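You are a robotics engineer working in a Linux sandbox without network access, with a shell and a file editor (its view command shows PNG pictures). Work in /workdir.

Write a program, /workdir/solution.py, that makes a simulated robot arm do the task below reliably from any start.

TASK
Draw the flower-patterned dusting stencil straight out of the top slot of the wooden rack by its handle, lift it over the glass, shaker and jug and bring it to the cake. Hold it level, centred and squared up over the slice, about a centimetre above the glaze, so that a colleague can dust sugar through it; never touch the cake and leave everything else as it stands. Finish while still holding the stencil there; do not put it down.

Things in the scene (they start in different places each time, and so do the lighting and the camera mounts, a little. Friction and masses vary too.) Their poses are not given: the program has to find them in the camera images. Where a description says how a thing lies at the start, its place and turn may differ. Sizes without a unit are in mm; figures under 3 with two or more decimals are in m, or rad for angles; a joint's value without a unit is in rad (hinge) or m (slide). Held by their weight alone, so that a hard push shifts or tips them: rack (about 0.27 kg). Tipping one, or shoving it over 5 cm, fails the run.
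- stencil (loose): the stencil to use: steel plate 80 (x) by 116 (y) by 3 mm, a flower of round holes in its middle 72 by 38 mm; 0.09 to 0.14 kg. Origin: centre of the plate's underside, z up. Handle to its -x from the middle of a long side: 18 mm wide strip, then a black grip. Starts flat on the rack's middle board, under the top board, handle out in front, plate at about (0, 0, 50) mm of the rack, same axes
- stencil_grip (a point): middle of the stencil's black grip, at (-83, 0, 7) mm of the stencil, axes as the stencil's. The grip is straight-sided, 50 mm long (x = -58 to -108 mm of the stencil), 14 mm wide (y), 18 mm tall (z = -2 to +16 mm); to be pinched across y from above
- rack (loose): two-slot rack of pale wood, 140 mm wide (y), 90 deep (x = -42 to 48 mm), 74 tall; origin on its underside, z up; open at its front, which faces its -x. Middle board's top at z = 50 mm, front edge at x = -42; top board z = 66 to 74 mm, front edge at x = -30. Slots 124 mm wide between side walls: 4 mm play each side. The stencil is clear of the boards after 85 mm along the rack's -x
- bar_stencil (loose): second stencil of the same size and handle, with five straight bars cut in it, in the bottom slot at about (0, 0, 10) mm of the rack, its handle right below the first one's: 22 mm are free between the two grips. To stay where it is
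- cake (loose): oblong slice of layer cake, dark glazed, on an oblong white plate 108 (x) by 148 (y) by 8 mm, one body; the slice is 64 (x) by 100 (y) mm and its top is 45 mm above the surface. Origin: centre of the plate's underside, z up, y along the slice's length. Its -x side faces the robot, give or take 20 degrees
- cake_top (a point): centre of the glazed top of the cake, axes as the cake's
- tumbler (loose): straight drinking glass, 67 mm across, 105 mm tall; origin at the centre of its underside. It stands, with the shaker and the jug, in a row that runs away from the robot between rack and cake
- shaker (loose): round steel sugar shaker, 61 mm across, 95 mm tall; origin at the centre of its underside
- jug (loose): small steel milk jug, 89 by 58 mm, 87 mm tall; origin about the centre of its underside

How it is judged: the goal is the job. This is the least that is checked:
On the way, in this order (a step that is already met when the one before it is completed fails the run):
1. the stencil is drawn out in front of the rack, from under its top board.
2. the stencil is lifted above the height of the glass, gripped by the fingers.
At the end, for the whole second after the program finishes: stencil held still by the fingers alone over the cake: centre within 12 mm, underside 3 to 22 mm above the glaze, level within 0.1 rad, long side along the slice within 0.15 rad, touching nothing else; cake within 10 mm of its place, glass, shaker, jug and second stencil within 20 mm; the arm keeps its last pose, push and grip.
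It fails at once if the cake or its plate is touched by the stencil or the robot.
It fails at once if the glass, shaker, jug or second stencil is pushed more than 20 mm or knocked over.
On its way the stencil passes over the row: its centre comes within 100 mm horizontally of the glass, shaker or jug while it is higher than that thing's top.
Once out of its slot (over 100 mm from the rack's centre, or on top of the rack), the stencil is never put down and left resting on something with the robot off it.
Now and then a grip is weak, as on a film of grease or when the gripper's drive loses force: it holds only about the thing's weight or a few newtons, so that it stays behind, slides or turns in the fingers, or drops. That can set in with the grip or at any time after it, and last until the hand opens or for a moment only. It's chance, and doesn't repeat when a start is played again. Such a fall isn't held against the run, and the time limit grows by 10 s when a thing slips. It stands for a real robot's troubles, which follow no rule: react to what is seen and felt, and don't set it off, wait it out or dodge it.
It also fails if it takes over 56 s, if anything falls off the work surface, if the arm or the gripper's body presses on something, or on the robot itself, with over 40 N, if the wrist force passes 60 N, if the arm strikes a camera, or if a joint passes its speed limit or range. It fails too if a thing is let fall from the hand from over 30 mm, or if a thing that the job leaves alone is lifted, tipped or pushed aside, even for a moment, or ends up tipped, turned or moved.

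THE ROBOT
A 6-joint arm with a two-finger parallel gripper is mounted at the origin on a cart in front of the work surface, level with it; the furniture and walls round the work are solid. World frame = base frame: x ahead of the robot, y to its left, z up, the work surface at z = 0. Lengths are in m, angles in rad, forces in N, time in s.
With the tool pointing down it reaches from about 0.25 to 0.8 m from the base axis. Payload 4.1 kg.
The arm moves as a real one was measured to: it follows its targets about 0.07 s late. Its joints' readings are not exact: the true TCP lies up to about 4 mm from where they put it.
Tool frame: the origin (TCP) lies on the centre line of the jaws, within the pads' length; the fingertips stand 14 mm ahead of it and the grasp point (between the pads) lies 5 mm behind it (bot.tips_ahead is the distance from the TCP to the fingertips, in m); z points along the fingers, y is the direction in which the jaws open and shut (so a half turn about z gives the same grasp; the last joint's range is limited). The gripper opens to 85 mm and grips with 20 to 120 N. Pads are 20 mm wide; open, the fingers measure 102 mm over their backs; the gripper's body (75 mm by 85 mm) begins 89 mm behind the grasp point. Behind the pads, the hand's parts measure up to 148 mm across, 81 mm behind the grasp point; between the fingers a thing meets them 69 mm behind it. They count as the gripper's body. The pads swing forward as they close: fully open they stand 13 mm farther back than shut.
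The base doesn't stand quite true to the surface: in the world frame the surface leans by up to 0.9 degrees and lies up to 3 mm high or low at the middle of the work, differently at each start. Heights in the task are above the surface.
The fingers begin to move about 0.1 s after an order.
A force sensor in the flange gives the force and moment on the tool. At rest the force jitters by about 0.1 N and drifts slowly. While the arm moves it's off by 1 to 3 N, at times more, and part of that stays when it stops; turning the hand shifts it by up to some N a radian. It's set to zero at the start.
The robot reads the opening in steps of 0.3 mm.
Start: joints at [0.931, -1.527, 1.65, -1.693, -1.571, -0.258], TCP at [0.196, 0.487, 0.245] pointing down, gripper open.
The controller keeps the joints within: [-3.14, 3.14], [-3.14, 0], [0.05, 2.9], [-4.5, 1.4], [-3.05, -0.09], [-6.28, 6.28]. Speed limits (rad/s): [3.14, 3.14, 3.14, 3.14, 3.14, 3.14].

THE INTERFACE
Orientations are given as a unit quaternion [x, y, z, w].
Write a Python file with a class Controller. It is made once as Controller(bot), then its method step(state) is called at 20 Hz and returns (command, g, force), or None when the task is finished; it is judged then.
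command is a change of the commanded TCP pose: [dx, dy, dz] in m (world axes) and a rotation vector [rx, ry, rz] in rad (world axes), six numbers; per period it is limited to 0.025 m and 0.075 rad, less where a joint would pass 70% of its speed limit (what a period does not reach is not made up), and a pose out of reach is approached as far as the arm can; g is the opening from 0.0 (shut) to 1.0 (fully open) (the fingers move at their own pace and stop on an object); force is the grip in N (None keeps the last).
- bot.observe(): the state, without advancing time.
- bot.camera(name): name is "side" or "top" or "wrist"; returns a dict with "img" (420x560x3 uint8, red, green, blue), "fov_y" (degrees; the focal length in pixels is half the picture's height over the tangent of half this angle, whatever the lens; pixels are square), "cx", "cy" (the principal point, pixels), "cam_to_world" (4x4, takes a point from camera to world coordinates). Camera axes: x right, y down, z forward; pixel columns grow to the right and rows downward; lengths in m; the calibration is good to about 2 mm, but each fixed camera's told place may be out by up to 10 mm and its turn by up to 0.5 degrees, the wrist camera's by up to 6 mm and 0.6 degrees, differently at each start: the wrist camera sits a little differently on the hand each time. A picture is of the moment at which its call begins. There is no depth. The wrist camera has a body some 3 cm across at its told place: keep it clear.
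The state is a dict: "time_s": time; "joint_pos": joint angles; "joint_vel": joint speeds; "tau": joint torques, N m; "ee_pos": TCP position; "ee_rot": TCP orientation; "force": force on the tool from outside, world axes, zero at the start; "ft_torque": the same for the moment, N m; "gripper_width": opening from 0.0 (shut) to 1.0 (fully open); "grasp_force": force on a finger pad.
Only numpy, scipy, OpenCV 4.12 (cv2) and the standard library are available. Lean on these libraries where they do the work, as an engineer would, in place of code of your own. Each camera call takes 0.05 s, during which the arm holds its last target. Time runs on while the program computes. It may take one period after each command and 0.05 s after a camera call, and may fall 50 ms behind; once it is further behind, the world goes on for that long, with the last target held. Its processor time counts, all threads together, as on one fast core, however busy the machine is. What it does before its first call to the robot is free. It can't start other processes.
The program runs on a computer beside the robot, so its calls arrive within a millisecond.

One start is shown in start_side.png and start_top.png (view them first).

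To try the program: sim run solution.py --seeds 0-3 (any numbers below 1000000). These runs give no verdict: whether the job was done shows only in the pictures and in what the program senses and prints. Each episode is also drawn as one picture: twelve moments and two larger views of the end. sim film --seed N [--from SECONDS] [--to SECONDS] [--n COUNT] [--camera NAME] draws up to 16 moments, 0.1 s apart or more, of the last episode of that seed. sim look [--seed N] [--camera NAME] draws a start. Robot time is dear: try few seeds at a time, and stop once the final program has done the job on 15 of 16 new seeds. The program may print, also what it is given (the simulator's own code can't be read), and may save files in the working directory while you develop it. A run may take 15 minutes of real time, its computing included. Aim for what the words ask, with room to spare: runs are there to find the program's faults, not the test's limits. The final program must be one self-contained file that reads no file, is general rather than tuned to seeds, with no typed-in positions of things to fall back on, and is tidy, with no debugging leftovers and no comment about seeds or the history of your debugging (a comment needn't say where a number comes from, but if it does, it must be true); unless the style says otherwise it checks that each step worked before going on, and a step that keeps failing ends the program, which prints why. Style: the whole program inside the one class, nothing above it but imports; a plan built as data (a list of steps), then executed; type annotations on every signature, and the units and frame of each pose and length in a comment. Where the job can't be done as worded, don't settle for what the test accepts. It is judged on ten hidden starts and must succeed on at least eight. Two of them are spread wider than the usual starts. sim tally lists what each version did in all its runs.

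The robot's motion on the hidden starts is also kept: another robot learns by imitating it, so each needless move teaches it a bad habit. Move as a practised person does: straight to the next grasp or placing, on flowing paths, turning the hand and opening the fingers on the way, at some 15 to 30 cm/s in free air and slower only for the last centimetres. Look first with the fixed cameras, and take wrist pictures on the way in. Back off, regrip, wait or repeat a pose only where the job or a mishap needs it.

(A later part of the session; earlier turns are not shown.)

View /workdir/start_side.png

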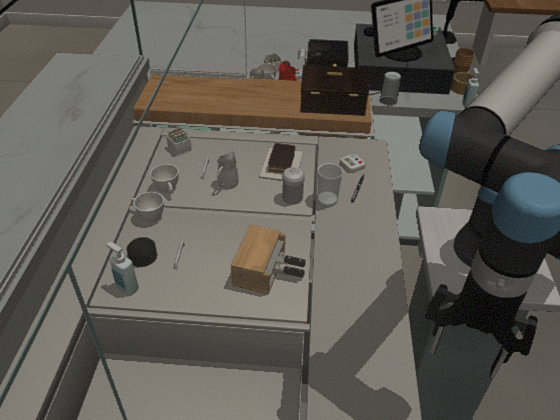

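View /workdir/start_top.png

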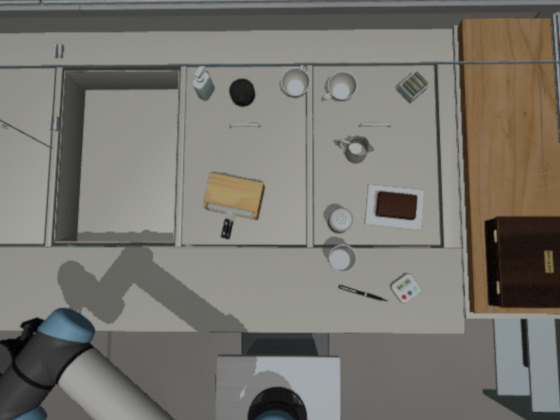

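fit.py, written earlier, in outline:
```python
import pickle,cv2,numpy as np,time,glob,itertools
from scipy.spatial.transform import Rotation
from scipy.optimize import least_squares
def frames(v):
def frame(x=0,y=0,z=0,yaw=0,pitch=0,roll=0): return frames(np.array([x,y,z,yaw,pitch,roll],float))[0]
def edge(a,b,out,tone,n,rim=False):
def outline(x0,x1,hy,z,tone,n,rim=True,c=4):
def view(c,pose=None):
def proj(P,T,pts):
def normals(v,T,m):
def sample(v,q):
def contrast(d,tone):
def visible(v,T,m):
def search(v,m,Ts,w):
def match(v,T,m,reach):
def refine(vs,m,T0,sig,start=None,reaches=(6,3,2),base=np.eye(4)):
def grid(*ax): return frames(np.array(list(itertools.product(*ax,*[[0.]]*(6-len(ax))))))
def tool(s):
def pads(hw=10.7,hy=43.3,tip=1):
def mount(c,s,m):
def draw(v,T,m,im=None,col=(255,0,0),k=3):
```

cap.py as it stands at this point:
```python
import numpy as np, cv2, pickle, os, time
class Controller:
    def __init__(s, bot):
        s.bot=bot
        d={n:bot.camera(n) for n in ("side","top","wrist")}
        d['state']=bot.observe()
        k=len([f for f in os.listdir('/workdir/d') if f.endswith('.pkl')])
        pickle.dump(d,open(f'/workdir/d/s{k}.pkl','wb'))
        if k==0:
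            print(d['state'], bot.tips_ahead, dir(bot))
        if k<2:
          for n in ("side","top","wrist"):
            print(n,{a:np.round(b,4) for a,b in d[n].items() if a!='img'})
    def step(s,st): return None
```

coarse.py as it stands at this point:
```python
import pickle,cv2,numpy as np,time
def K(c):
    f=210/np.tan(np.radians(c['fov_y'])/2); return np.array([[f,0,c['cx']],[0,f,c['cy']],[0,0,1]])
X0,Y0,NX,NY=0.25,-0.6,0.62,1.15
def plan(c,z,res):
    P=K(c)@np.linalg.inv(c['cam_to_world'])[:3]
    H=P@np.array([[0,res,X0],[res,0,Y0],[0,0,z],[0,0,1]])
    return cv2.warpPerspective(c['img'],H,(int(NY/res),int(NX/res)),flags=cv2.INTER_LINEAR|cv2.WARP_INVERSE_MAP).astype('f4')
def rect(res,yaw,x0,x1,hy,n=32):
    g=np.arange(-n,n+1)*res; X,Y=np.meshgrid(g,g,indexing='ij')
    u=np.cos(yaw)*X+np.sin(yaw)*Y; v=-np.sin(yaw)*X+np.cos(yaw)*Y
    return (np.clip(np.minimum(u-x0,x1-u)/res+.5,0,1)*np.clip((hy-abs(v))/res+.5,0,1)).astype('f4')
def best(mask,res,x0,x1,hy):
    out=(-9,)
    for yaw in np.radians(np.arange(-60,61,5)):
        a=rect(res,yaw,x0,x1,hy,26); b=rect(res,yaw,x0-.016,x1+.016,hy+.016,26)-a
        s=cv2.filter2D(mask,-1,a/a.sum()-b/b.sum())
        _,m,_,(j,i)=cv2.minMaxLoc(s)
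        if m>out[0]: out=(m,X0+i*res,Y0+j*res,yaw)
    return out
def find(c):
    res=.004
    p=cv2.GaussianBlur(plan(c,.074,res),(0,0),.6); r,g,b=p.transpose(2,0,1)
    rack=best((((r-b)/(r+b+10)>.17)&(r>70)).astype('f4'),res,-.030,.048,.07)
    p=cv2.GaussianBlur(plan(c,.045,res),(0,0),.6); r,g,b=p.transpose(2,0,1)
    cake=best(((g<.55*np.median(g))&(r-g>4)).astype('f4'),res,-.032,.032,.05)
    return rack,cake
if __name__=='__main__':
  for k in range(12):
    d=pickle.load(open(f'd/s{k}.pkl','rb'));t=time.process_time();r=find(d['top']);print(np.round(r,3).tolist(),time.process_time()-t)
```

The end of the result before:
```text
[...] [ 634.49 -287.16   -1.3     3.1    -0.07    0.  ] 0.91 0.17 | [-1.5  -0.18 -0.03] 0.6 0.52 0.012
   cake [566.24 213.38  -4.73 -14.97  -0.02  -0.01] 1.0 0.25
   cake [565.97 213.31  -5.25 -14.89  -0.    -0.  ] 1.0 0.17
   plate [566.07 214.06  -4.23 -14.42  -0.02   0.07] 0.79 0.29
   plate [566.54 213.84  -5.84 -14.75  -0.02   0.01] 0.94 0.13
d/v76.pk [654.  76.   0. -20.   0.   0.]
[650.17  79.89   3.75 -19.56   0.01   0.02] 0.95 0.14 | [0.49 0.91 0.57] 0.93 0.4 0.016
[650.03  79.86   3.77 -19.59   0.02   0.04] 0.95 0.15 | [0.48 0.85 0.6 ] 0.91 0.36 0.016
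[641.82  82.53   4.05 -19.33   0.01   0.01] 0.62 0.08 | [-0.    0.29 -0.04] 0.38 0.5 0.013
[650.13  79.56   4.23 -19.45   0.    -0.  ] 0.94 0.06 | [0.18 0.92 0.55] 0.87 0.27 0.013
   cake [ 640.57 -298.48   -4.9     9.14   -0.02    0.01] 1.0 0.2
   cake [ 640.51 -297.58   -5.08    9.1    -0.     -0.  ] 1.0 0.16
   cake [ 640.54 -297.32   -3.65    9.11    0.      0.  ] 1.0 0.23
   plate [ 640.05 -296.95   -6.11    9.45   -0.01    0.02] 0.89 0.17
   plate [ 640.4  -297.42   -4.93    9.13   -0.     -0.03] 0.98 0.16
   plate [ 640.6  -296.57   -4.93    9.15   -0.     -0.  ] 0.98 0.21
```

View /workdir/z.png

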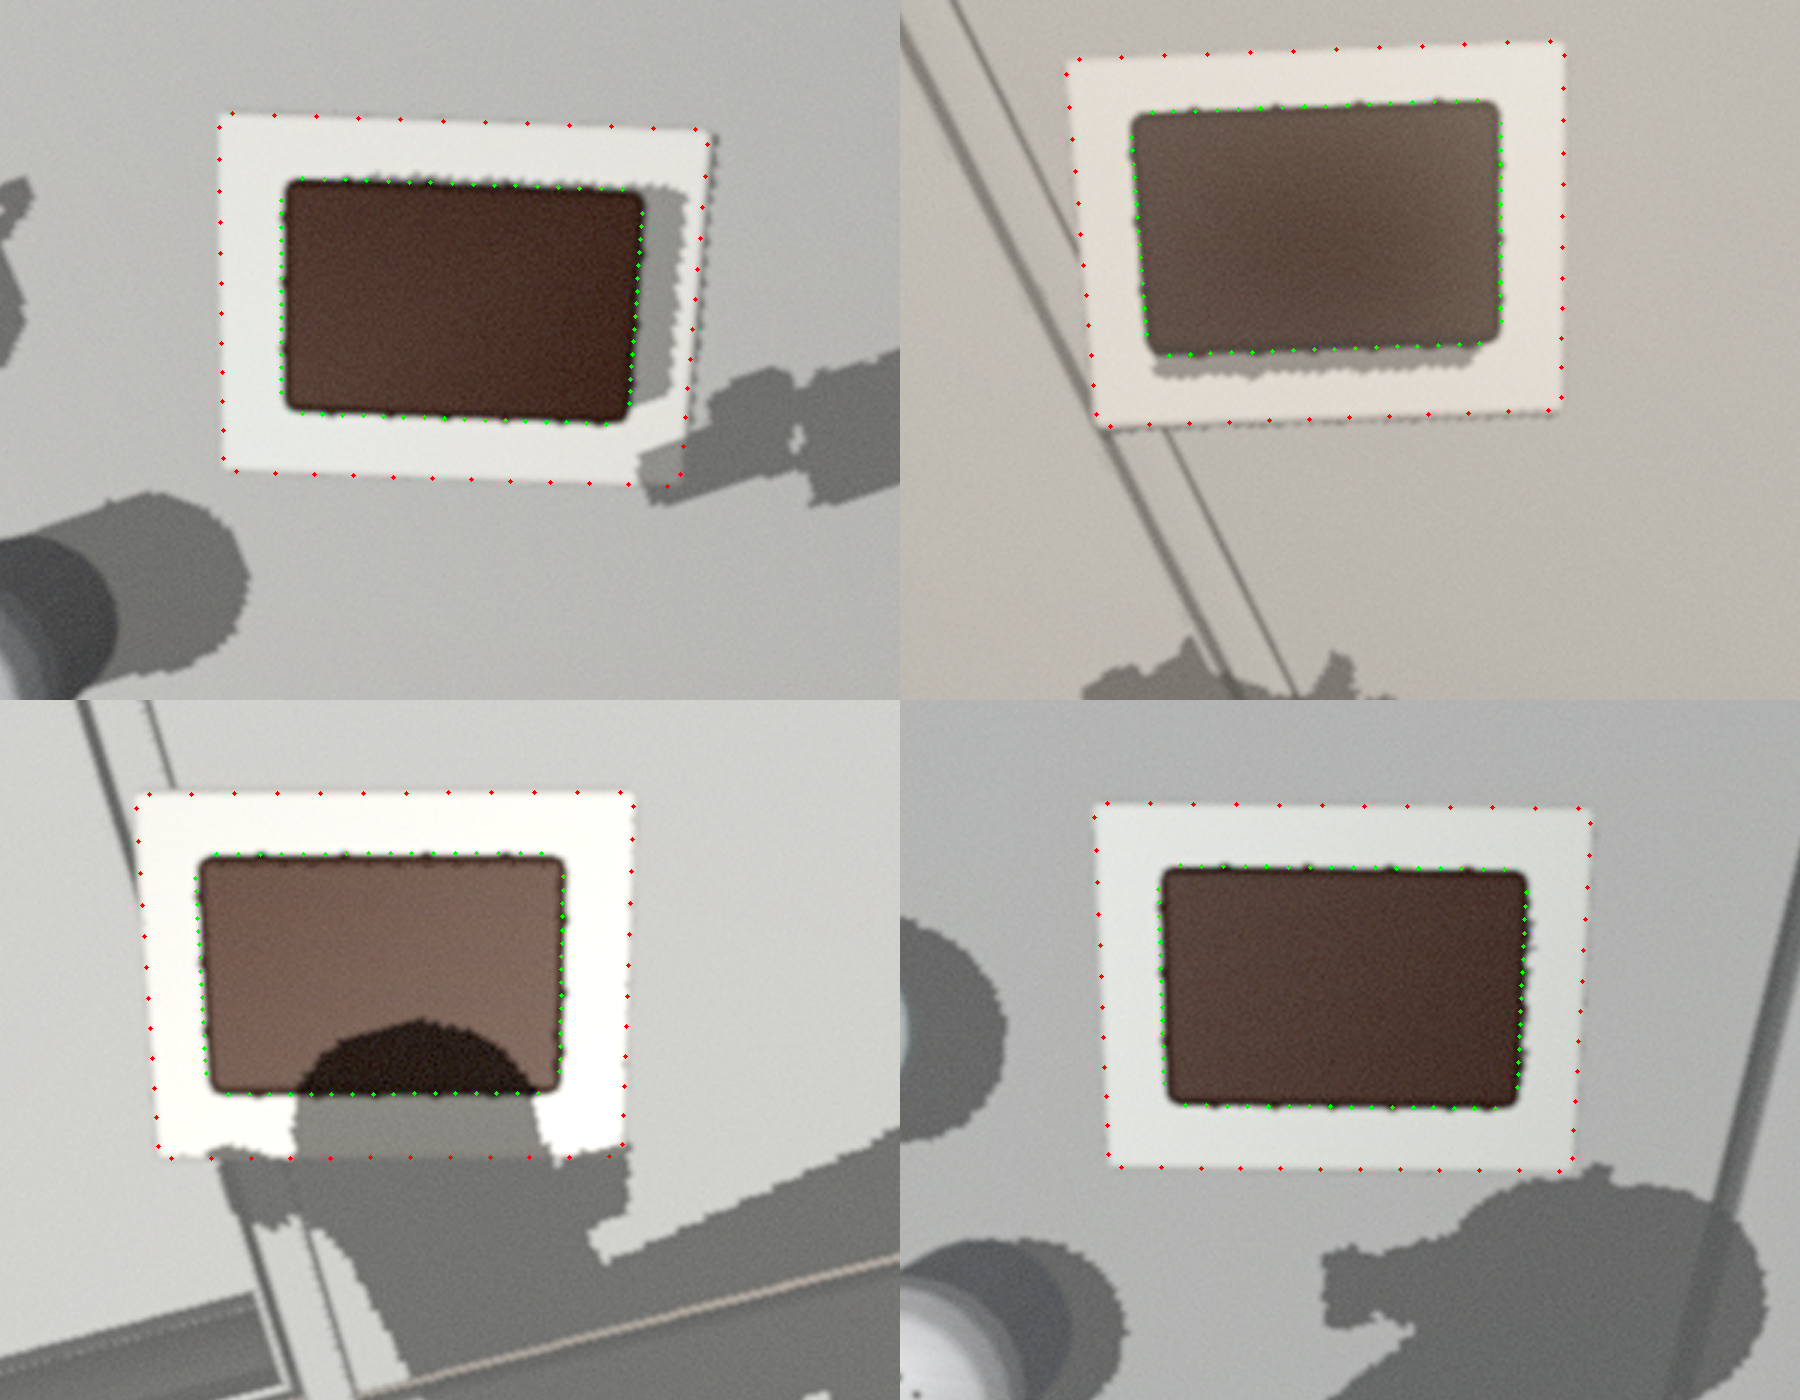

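```bash
cd /workdir; cat > tri.py <<'E'
from fit import *
np.set_printoptions(suppress=True,linewidth=200)
for f in sorted(glob.glob('d/v*.pk')):
    d=pickle.load(open(f,'rb'));X,*_=mount(d['w0'],d['s0'],pads());r=np.arange(-.027,.028,.003)
    for nm,M,M0,ids,key,last in(('rack',RACK,RACK,(3,4,5,7),'rack',4),('cake',CAKE,CAKE,(10,11,12),'cake',12),('plate',PLATE,CAKE,(10,11,12),'cake',12)):
        _,x,y,a=d[key];C0=frame(x,y,0,a)
        vs=[view(d['log'][i][1],tool(d['log'][i][0])@X) for i in ids];v=vs[ids.index(last)]
        T,_=search(v,visible(v,C0,M0),C0@grid(r,r,[0],[-.04,0,.04]),3)
        T,q,u,e=refine([v],M,C0,[.02,.02,.01,.05,.005,.005],T)
        vs=[w for w in vs if len(visible(w,T,M))>5]
        ms=[match(w,T,M,4) for w in vs]; h=abs(M[:,:2]).max(0)
        def res(u):
            out=[]
            for w,(p,q,n,_) in zip(vs,ms):
                p=p.copy();p[:,:2]*=1+u[4:6]/h; out.append(((proj(w['P'],T@frame(*u[:4]),p)-q)*n).sum(1))
            return np.hstack(out)
        o=least_squares(res,np.zeros(6),loss='cauchy',f_scale=.4,x_scale=1e-3)
        print(f,nm,len(vs),vec(T@frame(*o.x[:4]))[:4],(o.x[4:]*1e3).round(2),np.median(abs(o.fun)).round(2))
E
python3 tri.py
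```

```text
d/v103.pk rack 4 [659.65 103.48   6.24 -16.53] [-1.12 -1.2 ] 0.22
d/v103.pk cake 3 [ 627.36 -265.06   -3.03  -21.85] [-0.49 -0.71] 0.24
d/v103.pk plate 3 [ 627.66 -264.28    0.26  -21.84] [-1.4  -1.19] 0.15
d/v211.pk rack 4 [ 638.22 -231.45    2.13   17.99] [-0.71 -0.8 ] 0.19
d/v211.pk cake 3 [644.97 190.16  -5.8  -22.98] [0.04 0.1 ] 0.19
d/v211.pk plate 3 [644.95 190.03  -3.98 -22.88] [-0.65 -0.48] 0.14
d/v288.pk rack 4 [ 634.23 -287.19    0.43    3.11] [-0.41 -0.54] 0.15
d/v288.pk cake 3 [566.13 213.42  -5.93 -14.87] [-0.    0.21] 0.23
d/v288.pk plate 3 [566.62 213.85  -3.99 -14.77] [-0.57 -0.16] 0.33
d/v76.pk rack 4 [650.09  79.74   4.7  -19.55] [-0.3  -0.23] 0.18
d/v76.pk cake 3 [ 640.49 -297.25   -2.43    9.11] [-0.28 -0.24] 0.18
d/v76.pk plate 3 [ 640.5  -296.64    0.29    9.16] [-0.98 -1.  ] 0.15
```

```bash
cd /workdir; cat > touch.py <<'E'
exec(open('/workdir/survey.py').read())
Base=Controller
class Controller(Base):
    def probe(s,name,p,a,z0):
        yield from s.go(np.r_[p,.17],a,1.5)
        yield from s.go(np.r_[p,z0+.014+.014],a,1)
        for i in range(8): yield np.zeros(6),0.,None
        f0=s.bot.observe()['force'][2]
        for i in range(90):
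            s.p=s.p-[0,0,.0004]; yield np.r_[0,0,-.0004,0,0,0],0.,None
            o=s.bot.observe()
            if name=='cake' and i%2==0: s.last=o['ee_pos'][2]; print(round((s.last-.014-z0)*1000,1),end=' ',flush=True)
            if o['force'][2]-f0>3: break
        print(name,round((o['ee_pos'][2]-.014-z0)*1000,1),round(o['force'][2]-f0,1),flush=True)
        yield from s.go(np.r_[p,.17],a,1)
    def run(s):
        s.o=0.;print(np.round(s.rack,3))
        _,x,y,a=s.rack; u=np.array([np.cos(a),np.sin(a)])
        yield from s.go(np.r_[np.array([x,y])-.1*u,.2],a,2.5)
        yield from s.probe('racktop',np.array([x,y])+.01*u,a,.074)
        yield from s.probe('table_r',np.array([x,y])-.16*u,a,0)
        _,x,y,a=s.cake; u=np.array([np.cos(a),np.sin(a)])
        yield from s.probe('table_c',np.array([x,y])-.1*u,a,0)
        yield from s.probe('cake',np.array([x,y]),a,.045)
E
sim run touch.py --seeds 0-3 | grep -v drawn
```

```text
seed 0: ran (25.06 s, 0.16 s of it while the program computed)
  peaks (forces smoothed over 0.04 s; joint_speed as a share of its limit): {'wrist_N': 16.97, 'joint_speed': 0.41}
  printed:
    [ 0.889  0.654  0.076 -0.349]
    racktop 5.5 7.5
    table_r 5.5 16.4
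    table_c 2.2 8.0
    14.0 13.3 12.5 11.7 10.9 10.1 9.3 8.5 7.7 6.9 6.1 5.3 4.5 3.7 2.9 cake 2.6 5.2
seed 1: ran (26.29 s, 0.14 s of it while the program computed)
  peaks (forces smoothed over 0.04 s; joint_speed as a share of its limit): {'wrist_N': 7.76, 'joint_speed': 0.57}
  printed:
    [ 0.847  0.626 -0.212  0.349]
    racktop 0.9 4.2
    table_r 2.5 6.1
    table_c 1.3 7.8
    14.0 13.3 12.5 11.7 10.9 10.1 9.3 8.5 7.7 6.9 6.1 5.3 4.5 3.7 2.9 2.1 1.3 0.5 cake 0.5 6.7
seed 2: ran (26.44 s, 0.14 s of it while the program computed)
  peaks (forces smoothed over 0.04 s; joint_speed as a share of its limit): {'wrist_N': 15.85, 'joint_speed': 0.22}
  printed:
    [ 0.873  0.666  0.104 -0.262]
    racktop 3.3 5.0
    table_r 2.7 15.2
    table_c -0.9 12.4
    14.0 13.3 12.5 11.7 10.9 10.1 9.3 8.5 7.7 6.9 6.1 5.3 4.5 3.7 2.9 2.1 1.3 0.5 -0.3 cake -0.6 6.4
seed 3: ran (27.25 s, 0.15 s of it while the program computed)
  peaks (forces smoothed over 0.04 s; joint_speed as a share of its limit): {'wrist_N': 8.31, 'joint_speed': 0.43}
  printed:
    [ 0.855  0.634 -0.288  0.   ]
    racktop 0.5 6.7
    table_r -2.6 7.0
    table_c -0.6 6.8
    14.1 13.4 12.6 11.8 11.0 10.2 9.4 8.6 7.8 7.0 6.2 5.4 4.6 3.8 3.0 2.2 1.4 cake 1.0 5.7
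4 run
```

```bash
cd /workdir; sed -i "s/k=len.*/k=int(abs(d['top']['cam_to_world'][0,3])*1e6)/; s/if k<2/if 0/" cap.py; sim run cap.py --seeds 12-23 >/dev/null; cat > row.py <<'E'
from coarse import *
import glob
def row(c,rack,cake):
    res=.0025; p=cv2.GaussianBlur(plan(c,.095,res).mean(2),(0,0),.7); p=np.log(p+10)
    gx,gy=cv2.Sobel(p,-1,0,1)/8,cv2.Sobel(p,-1,1,0)/8; m2=gx*gx+gy*gy+.012**2
    c2,s2=(gx*gx-gy*gy)/m2,2*gx*gy/m2
    X,Y=np.mgrid[-18:19,-18:19]*res; r=np.hypot(X,Y); a=2*np.arctan2(Y,X)
    k=((r>.018)&(r<.037))/1.; k/=k.sum()
    s=cv2.filter2D(c2,-1,k*np.cos(a))+cv2.filter2D(s2,-1,k*np.sin(a))
    X,Y=np.mgrid[:s.shape[0],:s.shape[1]]*res; X+=X0;Y+=Y0
    ok=(Y>min(rack[2],cake[2])+.03)&(Y<max(rack[2],cake[2])-.03)&(X<max(rack[1],cake[1])+.17)
    for o in(rack,cake): ok&=np.hypot(X-o[1],Y-o[2])>.09
    s[~ok]=0;out=[]
    for _ in range(4):
        i=np.unravel_index(s.argmax(),s.shape);out.append((X[i],Y[i],s[i]));s[np.hypot(X-X[i],Y-Y[i])<.07]=0
    return out
if __name__=='__main__':
  ims=[]
  for f in sorted(glob.glob('d/s*.pkl')):
    c=pickle.load(open(f,'rb'))['top'];rk,ck=find(c);o=row(c,rk,ck);im=plan(c,.095,.0025).astype('u1')
    print(f,np.round([rk[0],ck[0]],2),np.round([x[2] for x in o],2),np.round([x[0] for x in o],2))
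    for n,(x,y,s) in enumerate(o): cv2.circle(im,(int((y-Y0)/.0025),int((x-X0)/.0025)),3,(255,0,0) if n<3 else (0,0,255),-1)
    ims.append(im[::-1,::-1])
  cv2.imwrite('z.png',np.vstack([np.hstack(ims[i:i+4]) for i in range(0,24,4)])[...,::-1])
E
python3 row.py
```

View /workdir/z.png

```text
d/s0.pkl [0.87 0.93] [0.63 0.6  0.53 0.45] [0.52 0.84 0.58 0.68]
d/s1.pkl [0.89 0.92] [0.71 0.57 0.57 0.39] [0.52 0.82 0.6  0.67]
d/s10.pkl [0.89 0.89] [0.67 0.59 0.59 0.5 ] [0.46 0.56 0.67 0.82]
d/s11.pkl [0.9  0.91] [0.58 0.48 0.41 0.38] [0.6  0.49 0.52 0.66]
d/s2.pkl [0.86 0.91] [0.71 0.69 0.63 0.26] [0.48 0.66 0.54 0.45]
d/s3.pkl [0.84 0.91] [0.6  0.58 0.5  0.36] [0.49 0.6  0.66 0.8 ]
d/s321953.pkl [0.87 0.92] [0.67 0.66 0.66 0.56] [0.41 0.66 0.48 0.82]
d/s332359.pkl [0.88 0.92] [0.69 0.61 0.6  0.55] [0.48 0.6  0.69 0.82]
d/s333317.pkl [0.85 0.91] [0.69 0.66 0.44 0.22] [0.4  0.63 0.52 0.46]
d/s338795.pkl [0.87 0.88] [0.67 0.66 0.55 0.29] [0.5  0.52 0.64 0.46]
d/s341313.pkl [0.9  0.93] [0.67 0.62 0.61 0.41] [0.66 0.49 0.4  0.32]
d/s342580.pkl [0.89 0.92] [0.63 0.55 0.43 0.41] [0.66 0.54 0.5  0.52]
d/s345632.pkl [0.43 0.92] [0.32 0.27 0.24 0.24] [0.45 0.29 0.7  0.57]
d/s357439.pkl [0.89 0.9 ] [0.64 0.63 0.56 0.51] [0.48 0.82 0.57 0.61]
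d/s361330.pkl [0.9  0.91] [0.58 0.5  0.47 0.3 ] [0.49 0.52 0.46 0.66]
d/s375399.pkl [0.81 0.93] [0.74 0.72 0.71 0.64] [0.83 0.57 0.83 0.48]
d/s379252.pkl [0.88 0.9 ] [0.67 0.65 0.6  0.6 ] [0.57 0.84 0.69 0.84]
d/s384797.pkl [0.9 0.9] [0.62 0.58 0.56 0.48] [0.53 0.69 0.84 0.57]
d/s4.pkl [0.88 0.93] [0.74 0.66 0.54 0.45] [0.46 0.56 0.62 0.81]
d/s5.pkl [0.74 0.92] [0.7  0.62 0.58 0.4 ] [0.55 0.68 0.43 0.33]
d/s6.pkl [0.88 0.91] [0.7  0.69 0.61 0.37] [0.47 0.54 0.66 0.81]
d/s7.pkl [0.87 0.92] [0.72 0.68 0.66 0.65] [0.55 0.5  0.65 0.81]
d/s8.pkl [0.86 0.89] [0.58 0.58 0.58 0.47] [0.5  0.52 0.65 0.33]
d/s9.pkl [0.87 0.93] [0.77 0.63 0.63 0.26] [0.64 0.48 0.4  0.5 ]
```

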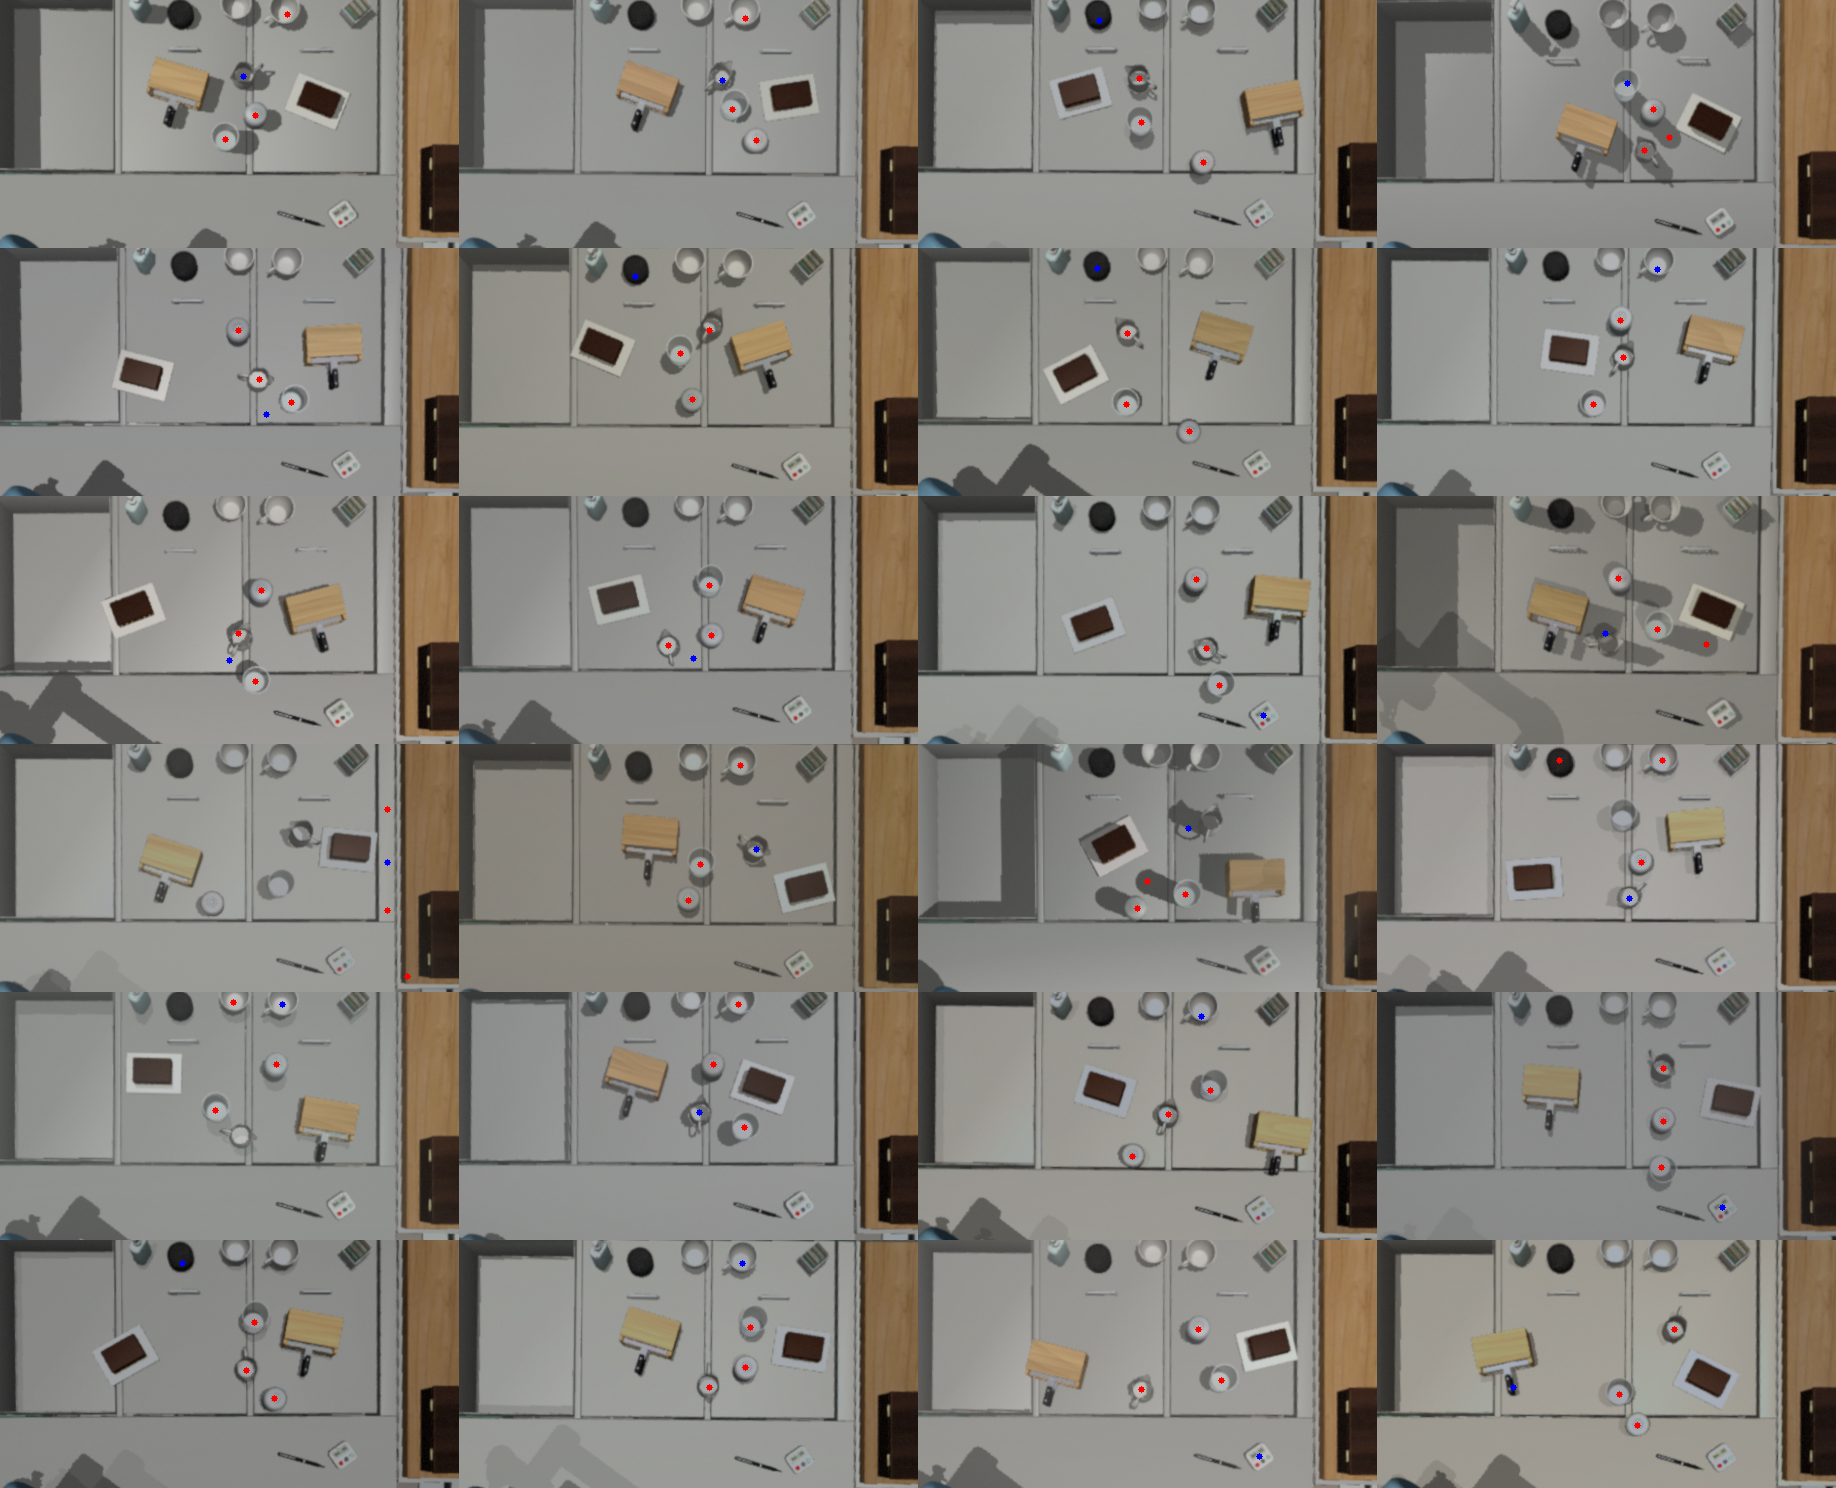

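```bash
cd /workdir; python3 - <<'E'
s=open('coarse.py').read()
s=s.replace("best((((r-b)/(r+b+10)>.17)&(r>70)).astype('f4'),","best(np.clip(((w:=(r-b)/(r+b+10))-np.median(w)-.03)/.08,0,1)*(r>.6*np.median(r)),")
s=s.replace("((g<.55*np.median(g))&(r-g>4)).astype('f4')","np.clip((.85-g/np.median(g))/.25,0,1)*np.clip(((w:=(r-g)/(r+g+10))-np.median(w))/.04,0,1)")
s=s.replace("for k in range(12):","for f in sorted(__import__('glob').glob('d/s*.pkl')):").replace("f'd/s{k}.pkl'","f")
open('coarse.py','w').write(s)
s=open('row.py').read()
s=s.replace("(X<max(rack[1],cake[1])+.17)","(np.hypot(X,Y)<.76)&(cv2.dilate(p,cv2.getStructuringElement(cv2.MORPH_ELLIPSE,(13,13)))>cv2.blur(p,(61,61)))")
s=s.replace("range(4):","range(3):")
open('row.py','w').write(s)
E
python3 row.py
```

View /workdir/z.png

```text
d/s0.pkl [0.82 0.91] [0.63 0.53 0.44] [0.52 0.58 0.68]
d/s1.pkl [0.81 0.9 ] [0.71 0.57 0.39] [0.52 0.6  0.67]
d/s10.pkl [0.85 0.87] [0.67 0.59 0.59] [0.46 0.56 0.67]
d/s11.pkl [0.82 0.88] [0.58 0.48 0.38] [0.6  0.49 0.66]
d/s2.pkl [0.78 0.93] [0.71 0.69 0.63] [0.48 0.66 0.54]
d/s3.pkl [0.84 0.89] [0.6  0.58 0.5 ] [0.49 0.6  0.66]
d/s321953.pkl [0.86 0.91] [0.67 0.66 0.66] [0.41 0.66 0.48]
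d/s332359.pkl [0.85 0.91] [0.69 0.61 0.6 ] [0.48 0.6  0.69]
d/s333317.pkl [0.82 0.89] [0.69 0.66 0.44] [0.4  0.63 0.52]
d/s338795.pkl [0.81 0.91] [0.67 0.66 0.55] [0.5  0.52 0.64]
d/s341313.pkl [0.83 0.91] [0.67 0.62 0.61] [0.66 0.49 0.4 ]
d/s342580.pkl [0.8  0.89] [0.63 0.55 0.41] [0.66 0.54 0.52]
d/s345632.pkl [0.8  0.89] [0.77 0.6  0.54] [0.47 0.52 0.65]
d/s357439.pkl [0.84 0.89] [0.64 0.56 0.51] [0.48 0.57 0.61]
d/s361330.pkl [0.8  0.86] [0.58 0.47 0.3 ] [0.49 0.46 0.66]
d/s375399.pkl [0.86 0.93] [0.72 0.64 0.47] [0.57 0.48 0.68]
d/s379252.pkl [0.77 0.93] [0.67 0.6  0.58] [0.57 0.69 0.51]
d/s384797.pkl [0.78 0.86] [0.62 0.58 0.48] [0.53 0.69 0.57]
d/s4.pkl [0.87 0.93] [0.74 0.66 0.54] [0.46 0.56 0.62]
d/s5.pkl [0.84 0.89] [0.7  0.62 0.58] [0.55 0.68 0.43]
d/s6.pkl [0.83 0.9 ] [0.7  0.69 0.61] [0.47 0.54 0.66]
d/s7.pkl [0.86 0.9 ] [0.72 0.68 0.66] [0.55 0.5  0.65]
d/s8.pkl [0.75 0.89] [0.58 0.58 0.58] [0.5  0.52 0.65]
d/s9.pkl [0.87 0.93] [0.77 0.63 0.63] [0.64 0.48 0.4 ]
```

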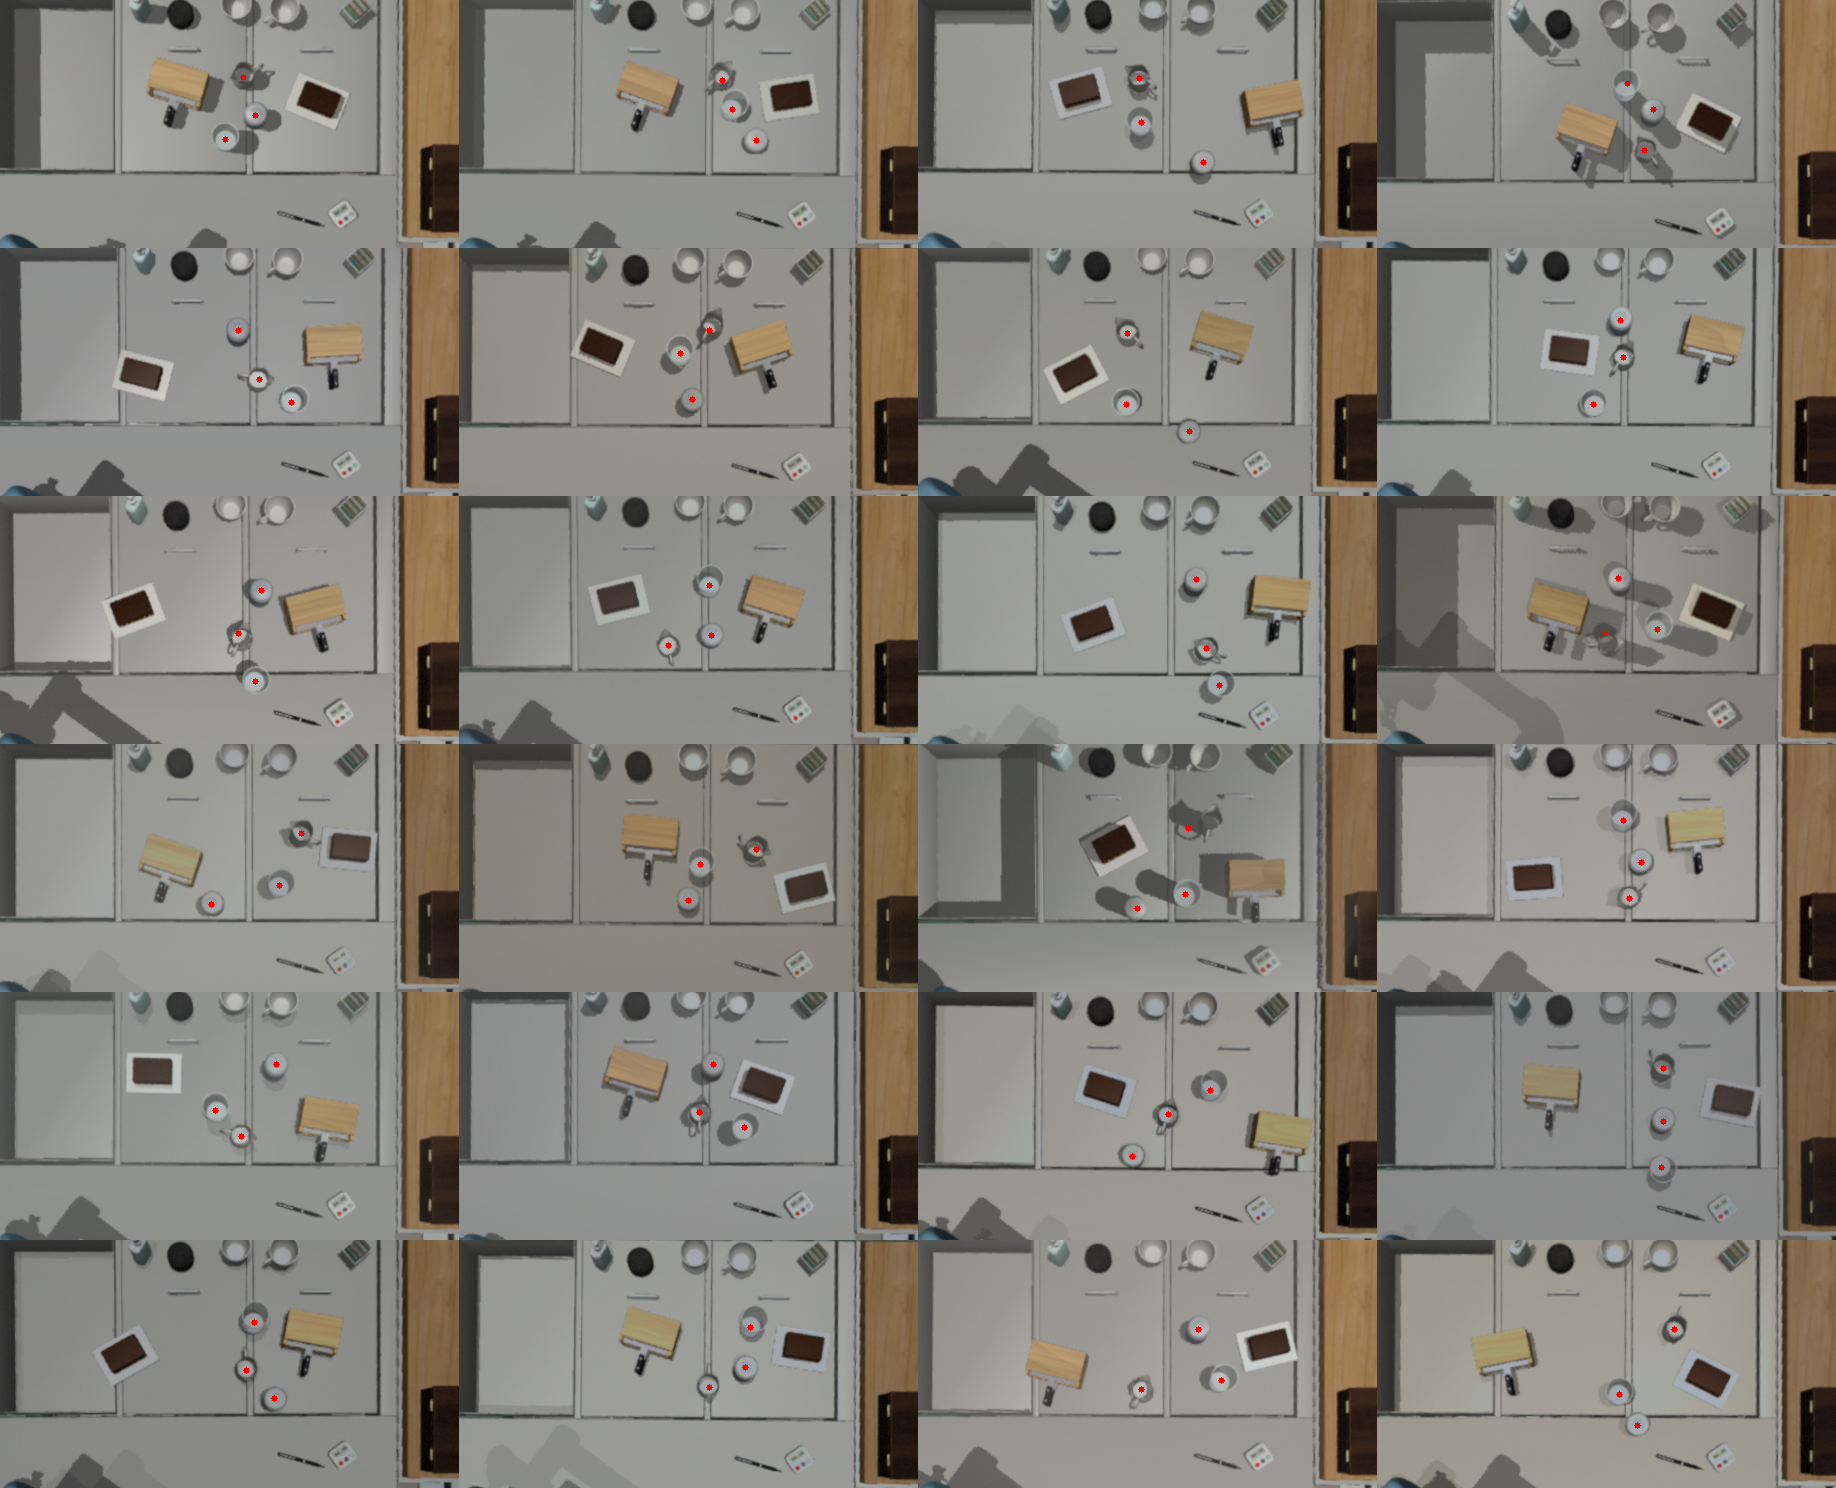

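```bash
cd /workdir; cat > proto.py <<'E'
import sys
for _f in ('coarse','fit'): exec(open(f'/workdir/{_f}.py').read().split("if __name__")[0])
exec(open('/workdir/row.py').read().split("if __name__")[0].replace('from coarse import *',''))
FLIP=np.diag([1.,-1,-1,1])
def v6(T): return np.r_[T[:3,3],Rotation.from_matrix(T[:3,:3]).as_euler('ZYX')]
class Controller:
    def __init__(s,bot):
        s.bot=bot; s.log=[]; s.pics=[]; s.top=bot.camera('top'); s.s0=bot.observe(); s.w0=bot.camera('wrist')
        s.rack,s.cake=find(s.top); s.X=mount(s.w0,s.s0,pads())[0]
        s.aim=v6(tool(s.s0)@FLIP); s.cmd=s.aim.copy(); s.strokes=[]; s.o=1.; s.g=s.run(); s.ph=''
    def now(s): return s.bot.observe()['time_s']
    def move(s,goal,v,up=.35,down=.45,T=None):
        d=goal-s.aim; T=T or max(np.linalg.norm(d[:3])/v+(up+down)/2,up+down); s.strokes.append((s.now(),T,up,down,d)); s.aim=goal.copy(); return s.now()+T
    def at(s,t):
        q=s.aim.copy()
        for t0,T,up,dn,d in s.strokes:
            u=np.clip(t-t0,0,T); ramp=lambda x,r:(x-r/np.pi*np.sin(np.pi*x/r))/2 if x<r else x-r/2
            L=T-(up+dn)/2; q-=d*(1-(ramp(u,up) if u<T-dn else L-ramp(T-u,dn))/L)
        return q
    def until(s,t):
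        while s.now()<t: yield
    def pic(s,n='wrist'):
        o=s.bot.observe(); c=s.bot.camera(n); s.pics.append((s.ph,n,o,c)); return view(c,tool(o)@s.X)
    def run(s):
        _,x,y,a=s.rack; R0=frame(x,y,0,a); G=frame(-.083,0,.052); s.o=.55; s.ph='reach'
        t=s.move(v6(R0@frame(-.083,0,.2)),.28,.4,.6); yield from s.until(t-.45)
        t=s.move(v6(R0@G),.16,.5,.8); r=np.arange(-.027,.028,.003); T=None
        for z in (.165,.11):
            while s.st['ee_pos'][2]>z: yield
            v=s.pic()
            if T is None: T,_=search(v,visible(v,R0,RACK),R0@grid(r,r,[0],[-.04,0,.04]),3)
            T,q,u,e=refine([v],RACK,R0,[.02,.02,.01,.05,.005,.005],T)
            S,q2,u2,e2=refine([v],ST,T@frame(z=.05),[.003,.002,1e-4,.02,1e-4,1e-4]); print(vec(T),q,vec(S),q2)
            g=v6(S@frame(-.083,0,.002+.0015)); g[4:]=0; s.move(g,.1,.2,.2)
        yield from s.until(t+.05); s.o=0.; s.ph='grip'; s.S=S; s.R=T
        yield from s.until(s.now()+.7); s.pic(); s.ph='draw'
        s.move(s.aim+[0,0,.005,0,0,0],.1,.15,.15); yield from s.until(s.now()+.15)
        t=s.move(s.aim+np.r_[T[:3,0]*-.11,0,0,0],.13,.35,.35); yield from s.until(t-.28); s.ph='lift'
        g=s.aim.copy(); g[2]=.19; t=s.move(g,.22,.35,.45); yield from s.until(t-.45); s.pic(); s.ph='carry'
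        _,x,y,a=s.cake; C=frame(*(np.array([x,y,0])+T[:3,3]-R0[:3,3]),a); s.C=C
        t=s.move(v6(C@frame(-.083,0,.19)),.25,.4,.6)
        for d in (.22,.17,.12):
            while np.linalg.norm(s.st['ee_pos'][:2]-s.aim[:2])>d: yield
            s.pic(); yield
        yield from s.until(t-.35); s.ph='lower'
        t=s.move(v6(C@frame(-.083,0,.062)),.15,.4,.8); yield from s.until(t+.3); s.pic(); s.pic('side'); s.ph='hold'
        yield from s.until(s.now()+.5)
    def step(s,st):
        s.st=st; s.log.append((s.ph,st))
        if next(s.g,1):
            pickle.dump({k:getattr(s,k) for k in 'log pics top s0 w0 rack cake X S R C'.split()},open('/workdir/d/p%d.pk'%(abs(s.top['cam_to_world'][0,3])*1e5),'wb'))
            print('file',int(abs(s.top['cam_to_world'][0,3])*1e5)); return None
        d=s.at(s.now()+.05)-s.cmd; d*=min(1,.0245/(np.linalg.norm(d[:3])+1e-9),.07/(np.linalg.norm(d[3:])+1e-9))
        A=frame(*s.cmd); s.cmd=s.cmd+d; B=frame(*s.cmd)
        return np.r_[d[:3],Rotation.from_matrix(B[:3,:3]@A[:3,:3].T).as_rotvec()],s.o,80.
E
sim run proto.py --seeds 0-7 | grep -v drawn
```

```text
seed 0: ran (12.08 s, 0.13 s of it while the program computed)
  peaks (forces smoothed over 0.04 s; joint_speed as a share of its limit): {'wrist_N': 6.56, 'joint_speed': 0.29}
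  printed:
    [ 6.500e+02  7.983e+01  3.650e+00 -1.959e+01  2.000e-02  2.000e-02] 0.953125 [ 6.5075e+02  8.0610e+01  5.3650e+01 -1.8960e+01  2.0000e-02  2.0000e-02] 0.9333333333333333
    [ 6.4999e+02  7.9690e+01  3.9700e+00 -1.9460e+01  1.0000e-02 -0.0000e+00] 0.9130434782608695 [ 6.5053e+02  8.0430e+01  5.3960e+01 -1.8920e+01  1.0000e-02 -0.0000e+00] 0.8666666666666667
    file 37043
seed 1: ran (13.32 s, 0.12 s of it while the program computed)
  peaks (forces smoothed over 0.04 s; joint_speed as a share of its limit): {'wrist_N': 6.26, 'joint_speed': 0.38}
  printed:
    [ 6.3842e+02 -2.3154e+02 -1.3200e+00  1.8010e+01  5.0000e-02 -2.0000e-02] 0.9615384615384616 [ 6.3493e+02 -2.3135e+02  4.8680e+01  1.7700e+01  5.0000e-02 -2.0000e-02] 0.8
    [ 6.3866e+02 -2.3117e+02 -1.0000e+00  1.7910e+01  3.0000e-02  0.0000e+00] 0.9534883720930233 [ 6.3500e+02 -2.3093e+02  4.9000e+01  1.7910e+01  3.0000e-02  0.0000e+00] 0.6888888888888889
    file 38183
seed 2: ran (11.83 s, 0.13 s of it while the program computed)
  peaks (forces smoothed over 0.04 s; joint_speed as a share of its limit): {'wrist_N': 6.39, 'joint_speed': 0.26}
  printed:
    [ 6.5951e+02  1.0364e+02  9.5000e-01 -1.6590e+01  1.0000e-02  1.0000e-02] 0.953125 [ 6.5944e+02  1.0371e+02  5.0950e+01 -1.6580e+01  1.0000e-02  1.0000e-02] 0.8666666666666667
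    [659.64 103.78   1.36 -16.48  -0.    -0.  ] 0.9583333333333334 [658.99 103.86  51.36 -16.65  -0.    -0.  ] 0.8
    file 35100
seed 3: ran (13.62 s, 0.12 s of it while the program computed)
  peaks (forces smoothed over 0.04 s; joint_speed as a share of its limit): {'wrist_N': 6.19, 'joint_speed': 0.32}
  printed:
    [ 6.3430e+02 -2.8724e+02 -1.5400e+00  3.1400e+00 -3.0000e-02  0.0000e+00] 0.953125 [ 6.3251e+02 -2.8739e+02  4.8460e+01  3.2700e+00 -3.0000e-02  0.0000e+00] 0.6888888888888889
    [ 6.3450e+02 -2.8708e+02 -1.3700e+00  3.1700e+00 -6.0000e-02 -0.0000e+00] 0.9090909090909091 [ 6.3275e+02 -2.8729e+02  4.8630e+01  3.1800e+00 -6.0000e-02 -0.0000e+00] 0.6444444444444445
    file 34881
seed 4: ran (11.97 s, 0.12 s of it while the program computed)
  peaks (forces smoothed over 0.04 s; joint_speed as a share of its limit): {'wrist_N': 6.52, 'joint_speed': 0.26}
  printed:
    [ 6.5393e+02  7.0850e+01  1.8000e+00 -1.6770e+01  2.0000e-02 -0.0000e+00] 0.9333333333333333 [ 6.535e+02  7.245e+01  5.181e+01 -1.697e+01  2.000e-02 -0.000e+00] 0.8222222222222222
    [ 6.5402e+02  7.1000e+01  2.0900e+00 -1.6780e+01  3.0000e-02 -0.0000e+00] 0.9523809523809523 [ 6.5348e+02  7.2720e+01  5.2100e+01 -1.6930e+01  3.0000e-02 -0.0000e+00] 0.7777777777777778
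    file 37988
seed 5: ran (13.52 s, 0.12 s of it while the program computed)
  peaks (forces smoothed over 0.04 s; joint_speed as a share of its limit): {'wrist_N': 6.29, 'joint_speed': 0.29}
  printed:
    [ 5.2383e+02 -3.7807e+02 -5.0700e+00 -8.9000e+00  1.0000e-02  0.0000e+00] 0.9787234042553191 [ 5.2439e+02 -3.7737e+02  4.4930e+01 -9.1300e+00  1.0000e-02  0.0000e+00] 0.8888888888888888
    [ 5.2396e+02 -3.7770e+02 -5.0100e+00 -8.9300e+00 -1.0000e-02  0.0000e+00] 0.9761904761904762 [ 5.2435e+02 -3.7737e+02  4.4990e+01 -9.1100e+00 -1.0000e-02  0.0000e+00] 0.8666666666666667
    file 34397
seed 6: ran (12.03 s, 0.13 s of it while the program computed)
  peaks (forces smoothed over 0.04 s; joint_speed as a share of its limit): {'wrist_N': 6.56, 'joint_speed': 0.26}
  printed:
    [ 6.4239e+02  1.1787e+02  1.6800e+00 -5.0900e+00  2.0000e-02  0.0000e+00] 1.0 [ 6.3967e+02  1.1763e+02  5.1680e+01 -5.2500e+00  2.0000e-02  0.0000e+00] 0.6222222222222222
    [ 6.4236e+02  1.1795e+02  1.7800e+00 -5.0600e+00  4.0000e-02  0.0000e+00] 1.0 [ 6.3951e+02  1.1769e+02  5.1780e+01 -5.2900e+00  4.0000e-02  0.0000e+00] 0.6222222222222222
    file 36450
seed 7: ran (12.87 s, 0.12 s of it while the program computed)
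  peaks (forces smoothed over 0.04 s; joint_speed as a share of its limit): {'wrist_N': 6.32, 'joint_speed': 0.26}
  printed:
    [ 6.4254e+02 -2.4225e+02 -6.4000e-01 -1.0920e+01  1.0000e-02  4.0000e-02] 0.96875 [ 6.4168e+02 -2.4275e+02  4.9360e+01 -1.1060e+01  1.0000e-02  4.0000e-02] 0.9333333333333333
    [ 6.4285e+02 -2.4197e+02 -4.1000e-01 -1.0740e+01  0.0000e+00  1.0000e-02] 0.9545454545454546 [ 6.4177e+02 -2.4261e+02  4.9600e+01 -1.1120e+01  0.0000e+00  1.0000e-02] 0.8222222222222222
    file 35565
8 run
```

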